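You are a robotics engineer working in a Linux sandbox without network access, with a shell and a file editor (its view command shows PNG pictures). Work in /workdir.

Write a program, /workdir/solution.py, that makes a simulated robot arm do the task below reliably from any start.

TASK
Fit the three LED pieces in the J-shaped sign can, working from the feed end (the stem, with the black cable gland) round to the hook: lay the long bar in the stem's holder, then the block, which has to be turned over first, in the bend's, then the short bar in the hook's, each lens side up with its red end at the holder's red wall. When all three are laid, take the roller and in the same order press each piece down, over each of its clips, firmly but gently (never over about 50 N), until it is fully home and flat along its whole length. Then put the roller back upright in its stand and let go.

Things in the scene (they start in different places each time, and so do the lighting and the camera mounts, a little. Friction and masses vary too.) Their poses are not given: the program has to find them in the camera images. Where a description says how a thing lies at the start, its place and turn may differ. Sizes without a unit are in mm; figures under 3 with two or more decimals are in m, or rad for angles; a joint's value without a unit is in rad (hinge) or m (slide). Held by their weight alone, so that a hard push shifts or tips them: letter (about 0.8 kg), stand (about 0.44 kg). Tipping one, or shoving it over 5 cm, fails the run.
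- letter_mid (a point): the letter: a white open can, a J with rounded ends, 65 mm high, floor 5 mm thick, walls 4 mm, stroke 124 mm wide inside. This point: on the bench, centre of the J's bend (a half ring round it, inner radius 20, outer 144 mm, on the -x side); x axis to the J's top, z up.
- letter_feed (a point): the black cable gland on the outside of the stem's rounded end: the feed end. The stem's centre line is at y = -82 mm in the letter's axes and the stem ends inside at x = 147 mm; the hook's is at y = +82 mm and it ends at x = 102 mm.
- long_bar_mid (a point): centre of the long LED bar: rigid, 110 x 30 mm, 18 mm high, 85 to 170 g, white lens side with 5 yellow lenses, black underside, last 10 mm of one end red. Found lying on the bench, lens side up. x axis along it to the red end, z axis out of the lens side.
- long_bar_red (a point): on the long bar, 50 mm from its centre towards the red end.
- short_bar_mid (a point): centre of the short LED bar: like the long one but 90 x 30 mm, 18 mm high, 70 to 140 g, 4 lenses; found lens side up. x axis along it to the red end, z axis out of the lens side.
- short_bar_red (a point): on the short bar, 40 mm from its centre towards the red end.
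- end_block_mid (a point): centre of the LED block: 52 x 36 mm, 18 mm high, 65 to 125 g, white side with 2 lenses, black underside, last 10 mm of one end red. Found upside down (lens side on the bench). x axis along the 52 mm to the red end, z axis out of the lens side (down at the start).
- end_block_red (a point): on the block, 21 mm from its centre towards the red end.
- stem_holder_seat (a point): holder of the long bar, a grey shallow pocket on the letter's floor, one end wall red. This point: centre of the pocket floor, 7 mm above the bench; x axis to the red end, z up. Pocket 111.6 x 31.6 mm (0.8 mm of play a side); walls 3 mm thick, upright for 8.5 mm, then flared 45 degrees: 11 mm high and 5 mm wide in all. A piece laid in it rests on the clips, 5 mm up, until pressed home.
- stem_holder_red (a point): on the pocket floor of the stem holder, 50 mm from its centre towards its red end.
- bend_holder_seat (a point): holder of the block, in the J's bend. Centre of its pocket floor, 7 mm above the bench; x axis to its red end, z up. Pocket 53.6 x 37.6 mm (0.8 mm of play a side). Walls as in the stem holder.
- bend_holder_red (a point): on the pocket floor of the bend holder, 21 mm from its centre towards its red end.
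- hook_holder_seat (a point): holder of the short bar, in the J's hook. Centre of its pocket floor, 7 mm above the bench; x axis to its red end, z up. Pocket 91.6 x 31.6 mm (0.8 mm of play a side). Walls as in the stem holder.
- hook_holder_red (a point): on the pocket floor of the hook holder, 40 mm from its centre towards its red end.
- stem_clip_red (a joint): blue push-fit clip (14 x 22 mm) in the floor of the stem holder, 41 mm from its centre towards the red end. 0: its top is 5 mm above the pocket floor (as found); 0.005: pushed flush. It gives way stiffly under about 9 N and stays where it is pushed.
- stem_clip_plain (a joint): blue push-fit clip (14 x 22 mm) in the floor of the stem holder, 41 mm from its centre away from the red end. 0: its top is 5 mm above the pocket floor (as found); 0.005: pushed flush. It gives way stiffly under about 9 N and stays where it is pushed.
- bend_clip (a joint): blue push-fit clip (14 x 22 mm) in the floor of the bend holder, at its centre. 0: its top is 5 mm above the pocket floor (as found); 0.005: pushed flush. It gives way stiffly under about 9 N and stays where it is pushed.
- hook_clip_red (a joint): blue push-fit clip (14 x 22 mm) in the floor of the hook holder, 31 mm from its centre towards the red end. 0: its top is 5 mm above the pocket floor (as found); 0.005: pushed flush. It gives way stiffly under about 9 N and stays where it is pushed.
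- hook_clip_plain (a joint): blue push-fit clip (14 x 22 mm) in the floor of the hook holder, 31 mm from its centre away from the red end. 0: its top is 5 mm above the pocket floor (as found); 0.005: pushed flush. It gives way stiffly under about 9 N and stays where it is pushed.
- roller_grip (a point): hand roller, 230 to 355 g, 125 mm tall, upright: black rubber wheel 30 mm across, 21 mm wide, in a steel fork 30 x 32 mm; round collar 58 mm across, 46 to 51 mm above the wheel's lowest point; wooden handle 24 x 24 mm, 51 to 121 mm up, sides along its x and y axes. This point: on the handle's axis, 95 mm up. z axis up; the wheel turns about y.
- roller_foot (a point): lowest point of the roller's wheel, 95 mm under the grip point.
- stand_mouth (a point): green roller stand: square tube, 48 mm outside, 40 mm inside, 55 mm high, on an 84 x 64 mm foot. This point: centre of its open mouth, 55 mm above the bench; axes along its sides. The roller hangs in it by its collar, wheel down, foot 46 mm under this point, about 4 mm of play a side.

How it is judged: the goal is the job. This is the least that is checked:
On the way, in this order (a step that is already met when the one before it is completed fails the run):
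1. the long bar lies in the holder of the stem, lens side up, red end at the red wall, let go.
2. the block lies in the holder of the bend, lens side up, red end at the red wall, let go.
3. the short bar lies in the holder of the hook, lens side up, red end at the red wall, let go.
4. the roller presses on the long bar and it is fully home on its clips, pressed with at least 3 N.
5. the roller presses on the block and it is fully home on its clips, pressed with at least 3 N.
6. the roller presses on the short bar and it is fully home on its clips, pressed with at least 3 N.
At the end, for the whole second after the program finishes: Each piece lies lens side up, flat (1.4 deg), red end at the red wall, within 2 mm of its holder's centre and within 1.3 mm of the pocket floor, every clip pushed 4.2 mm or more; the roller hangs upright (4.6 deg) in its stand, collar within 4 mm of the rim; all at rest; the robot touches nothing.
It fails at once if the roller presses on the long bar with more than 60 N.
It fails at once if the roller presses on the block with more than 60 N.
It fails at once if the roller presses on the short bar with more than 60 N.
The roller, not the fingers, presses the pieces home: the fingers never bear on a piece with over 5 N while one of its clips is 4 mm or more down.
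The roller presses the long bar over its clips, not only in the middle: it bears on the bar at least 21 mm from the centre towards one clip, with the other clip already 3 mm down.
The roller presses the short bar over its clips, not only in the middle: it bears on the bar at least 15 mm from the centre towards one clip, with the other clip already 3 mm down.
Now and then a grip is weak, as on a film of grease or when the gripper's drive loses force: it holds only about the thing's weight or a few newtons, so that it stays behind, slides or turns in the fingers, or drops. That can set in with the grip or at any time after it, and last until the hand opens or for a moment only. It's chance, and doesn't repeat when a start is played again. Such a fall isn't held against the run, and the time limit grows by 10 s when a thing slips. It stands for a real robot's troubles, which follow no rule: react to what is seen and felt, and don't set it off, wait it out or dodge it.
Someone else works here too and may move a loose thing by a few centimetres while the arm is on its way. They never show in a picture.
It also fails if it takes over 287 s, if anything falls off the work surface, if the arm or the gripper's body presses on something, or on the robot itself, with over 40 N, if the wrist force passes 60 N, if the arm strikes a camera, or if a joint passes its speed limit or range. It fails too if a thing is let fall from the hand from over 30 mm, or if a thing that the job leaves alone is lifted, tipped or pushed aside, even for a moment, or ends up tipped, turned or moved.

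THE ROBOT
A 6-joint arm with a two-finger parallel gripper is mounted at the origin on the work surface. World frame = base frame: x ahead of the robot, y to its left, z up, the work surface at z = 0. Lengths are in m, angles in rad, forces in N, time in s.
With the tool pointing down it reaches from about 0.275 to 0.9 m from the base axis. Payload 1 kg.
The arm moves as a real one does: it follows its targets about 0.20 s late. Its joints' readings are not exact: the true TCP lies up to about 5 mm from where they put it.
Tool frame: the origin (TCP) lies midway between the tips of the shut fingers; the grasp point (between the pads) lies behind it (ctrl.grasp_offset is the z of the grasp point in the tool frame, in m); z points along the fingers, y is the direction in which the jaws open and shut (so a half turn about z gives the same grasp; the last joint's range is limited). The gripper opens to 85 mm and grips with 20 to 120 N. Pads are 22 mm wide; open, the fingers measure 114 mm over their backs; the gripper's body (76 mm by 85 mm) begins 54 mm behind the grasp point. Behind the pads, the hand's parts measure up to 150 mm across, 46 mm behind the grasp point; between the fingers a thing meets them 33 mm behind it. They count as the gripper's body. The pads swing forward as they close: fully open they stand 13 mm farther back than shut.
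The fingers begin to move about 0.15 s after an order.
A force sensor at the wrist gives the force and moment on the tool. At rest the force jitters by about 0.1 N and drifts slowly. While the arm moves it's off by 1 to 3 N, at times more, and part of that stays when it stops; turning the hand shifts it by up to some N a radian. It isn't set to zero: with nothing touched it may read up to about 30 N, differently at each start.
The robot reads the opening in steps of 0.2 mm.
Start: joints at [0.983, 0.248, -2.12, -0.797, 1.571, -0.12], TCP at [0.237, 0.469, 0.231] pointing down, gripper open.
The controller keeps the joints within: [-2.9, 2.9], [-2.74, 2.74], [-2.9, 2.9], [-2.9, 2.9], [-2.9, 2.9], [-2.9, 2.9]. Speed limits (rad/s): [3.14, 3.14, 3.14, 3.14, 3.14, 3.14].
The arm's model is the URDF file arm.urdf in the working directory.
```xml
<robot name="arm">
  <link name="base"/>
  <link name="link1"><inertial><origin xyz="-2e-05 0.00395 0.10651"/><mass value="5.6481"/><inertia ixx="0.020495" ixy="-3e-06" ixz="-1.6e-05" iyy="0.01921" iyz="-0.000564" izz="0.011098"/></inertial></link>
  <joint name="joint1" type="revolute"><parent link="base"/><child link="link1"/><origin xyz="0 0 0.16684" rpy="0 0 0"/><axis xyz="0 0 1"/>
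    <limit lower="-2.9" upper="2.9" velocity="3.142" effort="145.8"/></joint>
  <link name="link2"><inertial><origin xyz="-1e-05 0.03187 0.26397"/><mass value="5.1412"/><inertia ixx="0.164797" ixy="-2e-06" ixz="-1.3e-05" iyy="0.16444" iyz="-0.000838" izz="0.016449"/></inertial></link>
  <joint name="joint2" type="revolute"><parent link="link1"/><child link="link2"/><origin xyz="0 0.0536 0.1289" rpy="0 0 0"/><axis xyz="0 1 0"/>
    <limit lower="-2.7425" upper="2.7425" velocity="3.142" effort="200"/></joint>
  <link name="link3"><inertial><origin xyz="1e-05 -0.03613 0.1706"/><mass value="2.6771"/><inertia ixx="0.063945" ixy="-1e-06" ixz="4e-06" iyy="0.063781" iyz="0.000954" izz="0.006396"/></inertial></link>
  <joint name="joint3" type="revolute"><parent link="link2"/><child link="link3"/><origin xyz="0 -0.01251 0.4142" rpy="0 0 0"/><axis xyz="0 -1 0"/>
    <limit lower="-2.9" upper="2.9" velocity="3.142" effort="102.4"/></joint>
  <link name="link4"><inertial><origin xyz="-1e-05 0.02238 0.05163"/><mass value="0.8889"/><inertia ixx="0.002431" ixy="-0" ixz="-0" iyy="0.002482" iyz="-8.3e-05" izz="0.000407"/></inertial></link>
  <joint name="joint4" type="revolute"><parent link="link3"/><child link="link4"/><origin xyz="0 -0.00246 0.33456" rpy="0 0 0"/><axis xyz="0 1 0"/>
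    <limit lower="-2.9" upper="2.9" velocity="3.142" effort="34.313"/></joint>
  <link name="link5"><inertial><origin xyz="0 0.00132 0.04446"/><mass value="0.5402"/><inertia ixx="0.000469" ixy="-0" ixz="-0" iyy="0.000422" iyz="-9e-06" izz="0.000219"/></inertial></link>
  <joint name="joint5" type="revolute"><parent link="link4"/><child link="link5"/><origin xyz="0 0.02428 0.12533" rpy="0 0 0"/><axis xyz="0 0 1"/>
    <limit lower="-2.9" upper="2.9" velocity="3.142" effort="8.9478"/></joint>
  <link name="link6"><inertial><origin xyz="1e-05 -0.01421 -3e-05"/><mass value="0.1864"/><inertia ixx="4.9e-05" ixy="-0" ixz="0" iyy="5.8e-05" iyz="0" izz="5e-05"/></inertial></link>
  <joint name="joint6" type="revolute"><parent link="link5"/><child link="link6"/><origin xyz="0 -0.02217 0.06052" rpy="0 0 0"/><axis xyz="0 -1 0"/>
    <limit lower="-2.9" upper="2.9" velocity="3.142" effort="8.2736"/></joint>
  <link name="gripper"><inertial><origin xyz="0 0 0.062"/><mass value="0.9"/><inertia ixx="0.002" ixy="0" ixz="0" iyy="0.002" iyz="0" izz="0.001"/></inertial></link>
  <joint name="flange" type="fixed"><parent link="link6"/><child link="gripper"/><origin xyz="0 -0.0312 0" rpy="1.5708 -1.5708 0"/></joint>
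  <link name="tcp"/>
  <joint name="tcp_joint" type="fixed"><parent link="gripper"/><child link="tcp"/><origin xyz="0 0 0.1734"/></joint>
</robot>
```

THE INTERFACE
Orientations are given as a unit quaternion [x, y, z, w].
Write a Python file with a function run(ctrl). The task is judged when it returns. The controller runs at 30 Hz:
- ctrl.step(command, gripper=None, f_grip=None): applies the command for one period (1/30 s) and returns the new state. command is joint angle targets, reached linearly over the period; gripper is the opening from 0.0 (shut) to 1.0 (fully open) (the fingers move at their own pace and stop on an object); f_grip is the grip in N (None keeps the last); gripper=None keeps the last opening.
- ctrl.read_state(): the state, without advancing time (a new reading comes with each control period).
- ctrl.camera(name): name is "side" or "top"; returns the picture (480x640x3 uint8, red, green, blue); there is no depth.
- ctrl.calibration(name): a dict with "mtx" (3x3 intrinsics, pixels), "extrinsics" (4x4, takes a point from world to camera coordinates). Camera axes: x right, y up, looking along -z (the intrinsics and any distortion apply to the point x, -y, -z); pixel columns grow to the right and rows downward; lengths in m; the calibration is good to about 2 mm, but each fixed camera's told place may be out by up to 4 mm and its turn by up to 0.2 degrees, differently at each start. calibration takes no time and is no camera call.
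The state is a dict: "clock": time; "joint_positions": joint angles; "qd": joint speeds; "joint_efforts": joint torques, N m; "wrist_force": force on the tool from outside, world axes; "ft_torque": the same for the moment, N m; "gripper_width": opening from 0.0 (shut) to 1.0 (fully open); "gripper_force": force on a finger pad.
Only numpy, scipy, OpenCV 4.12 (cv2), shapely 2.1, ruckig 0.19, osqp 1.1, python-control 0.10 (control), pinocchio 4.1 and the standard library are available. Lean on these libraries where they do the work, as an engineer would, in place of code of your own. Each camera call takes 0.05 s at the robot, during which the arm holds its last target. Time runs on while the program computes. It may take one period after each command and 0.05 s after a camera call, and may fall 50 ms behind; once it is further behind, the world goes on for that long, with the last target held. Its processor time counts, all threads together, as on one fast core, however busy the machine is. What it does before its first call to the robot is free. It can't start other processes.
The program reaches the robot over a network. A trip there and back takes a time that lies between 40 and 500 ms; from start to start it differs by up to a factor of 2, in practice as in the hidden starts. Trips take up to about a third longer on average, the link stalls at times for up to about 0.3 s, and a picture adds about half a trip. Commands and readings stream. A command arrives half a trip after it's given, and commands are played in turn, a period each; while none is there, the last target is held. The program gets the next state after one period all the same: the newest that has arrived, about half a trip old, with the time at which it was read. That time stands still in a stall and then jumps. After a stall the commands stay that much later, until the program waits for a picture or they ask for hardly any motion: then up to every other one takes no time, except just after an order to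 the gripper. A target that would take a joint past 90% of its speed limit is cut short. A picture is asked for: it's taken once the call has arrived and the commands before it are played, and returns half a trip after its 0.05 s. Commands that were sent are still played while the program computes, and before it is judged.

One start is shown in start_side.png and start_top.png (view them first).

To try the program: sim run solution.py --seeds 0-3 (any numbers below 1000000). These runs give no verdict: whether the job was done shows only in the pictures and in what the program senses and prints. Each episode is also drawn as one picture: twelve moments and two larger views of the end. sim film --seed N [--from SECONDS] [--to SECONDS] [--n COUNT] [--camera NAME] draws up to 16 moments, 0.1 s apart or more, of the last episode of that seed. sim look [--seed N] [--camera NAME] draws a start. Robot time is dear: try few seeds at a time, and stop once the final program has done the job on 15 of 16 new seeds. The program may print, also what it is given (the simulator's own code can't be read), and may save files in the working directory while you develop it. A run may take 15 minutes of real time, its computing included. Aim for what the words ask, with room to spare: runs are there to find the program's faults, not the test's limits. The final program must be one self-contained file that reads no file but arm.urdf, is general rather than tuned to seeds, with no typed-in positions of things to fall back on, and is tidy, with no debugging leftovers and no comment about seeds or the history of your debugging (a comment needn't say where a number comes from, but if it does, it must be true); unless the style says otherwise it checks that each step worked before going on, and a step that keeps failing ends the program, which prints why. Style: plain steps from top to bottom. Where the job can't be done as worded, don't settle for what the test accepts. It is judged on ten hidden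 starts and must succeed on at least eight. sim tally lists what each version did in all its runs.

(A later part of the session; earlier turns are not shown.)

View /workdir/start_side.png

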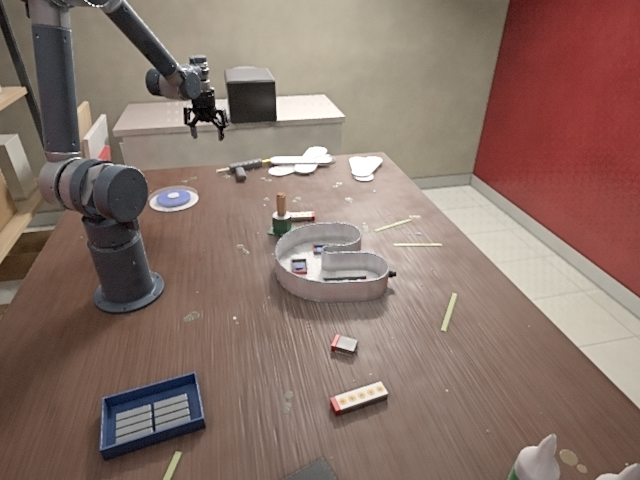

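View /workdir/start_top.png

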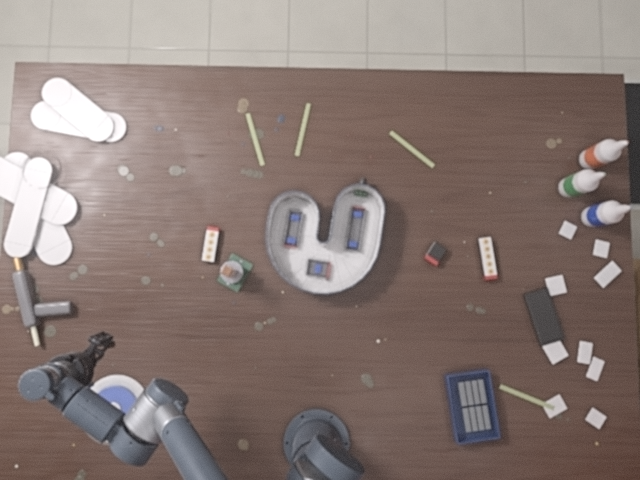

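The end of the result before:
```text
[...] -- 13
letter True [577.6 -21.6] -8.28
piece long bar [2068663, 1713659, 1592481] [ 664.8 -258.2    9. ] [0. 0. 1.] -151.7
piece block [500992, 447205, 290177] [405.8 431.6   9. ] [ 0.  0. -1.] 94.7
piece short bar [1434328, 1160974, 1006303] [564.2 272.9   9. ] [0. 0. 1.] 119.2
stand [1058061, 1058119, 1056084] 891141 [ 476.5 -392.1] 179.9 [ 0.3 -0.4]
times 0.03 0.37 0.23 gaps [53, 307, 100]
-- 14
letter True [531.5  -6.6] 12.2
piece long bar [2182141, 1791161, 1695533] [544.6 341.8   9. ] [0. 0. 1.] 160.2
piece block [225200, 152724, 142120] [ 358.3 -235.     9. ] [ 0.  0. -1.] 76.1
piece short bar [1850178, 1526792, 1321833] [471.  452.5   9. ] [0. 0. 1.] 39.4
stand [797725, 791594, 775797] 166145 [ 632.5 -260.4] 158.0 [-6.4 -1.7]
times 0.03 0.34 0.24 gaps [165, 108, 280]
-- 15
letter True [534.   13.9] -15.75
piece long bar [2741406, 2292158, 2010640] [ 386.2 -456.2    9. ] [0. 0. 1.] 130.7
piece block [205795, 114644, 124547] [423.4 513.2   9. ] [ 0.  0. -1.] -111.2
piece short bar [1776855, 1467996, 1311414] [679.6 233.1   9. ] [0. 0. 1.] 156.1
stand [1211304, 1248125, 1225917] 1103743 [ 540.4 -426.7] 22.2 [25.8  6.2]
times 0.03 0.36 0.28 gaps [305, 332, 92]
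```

View /tmp/m0.png

View /tmp/m1.png

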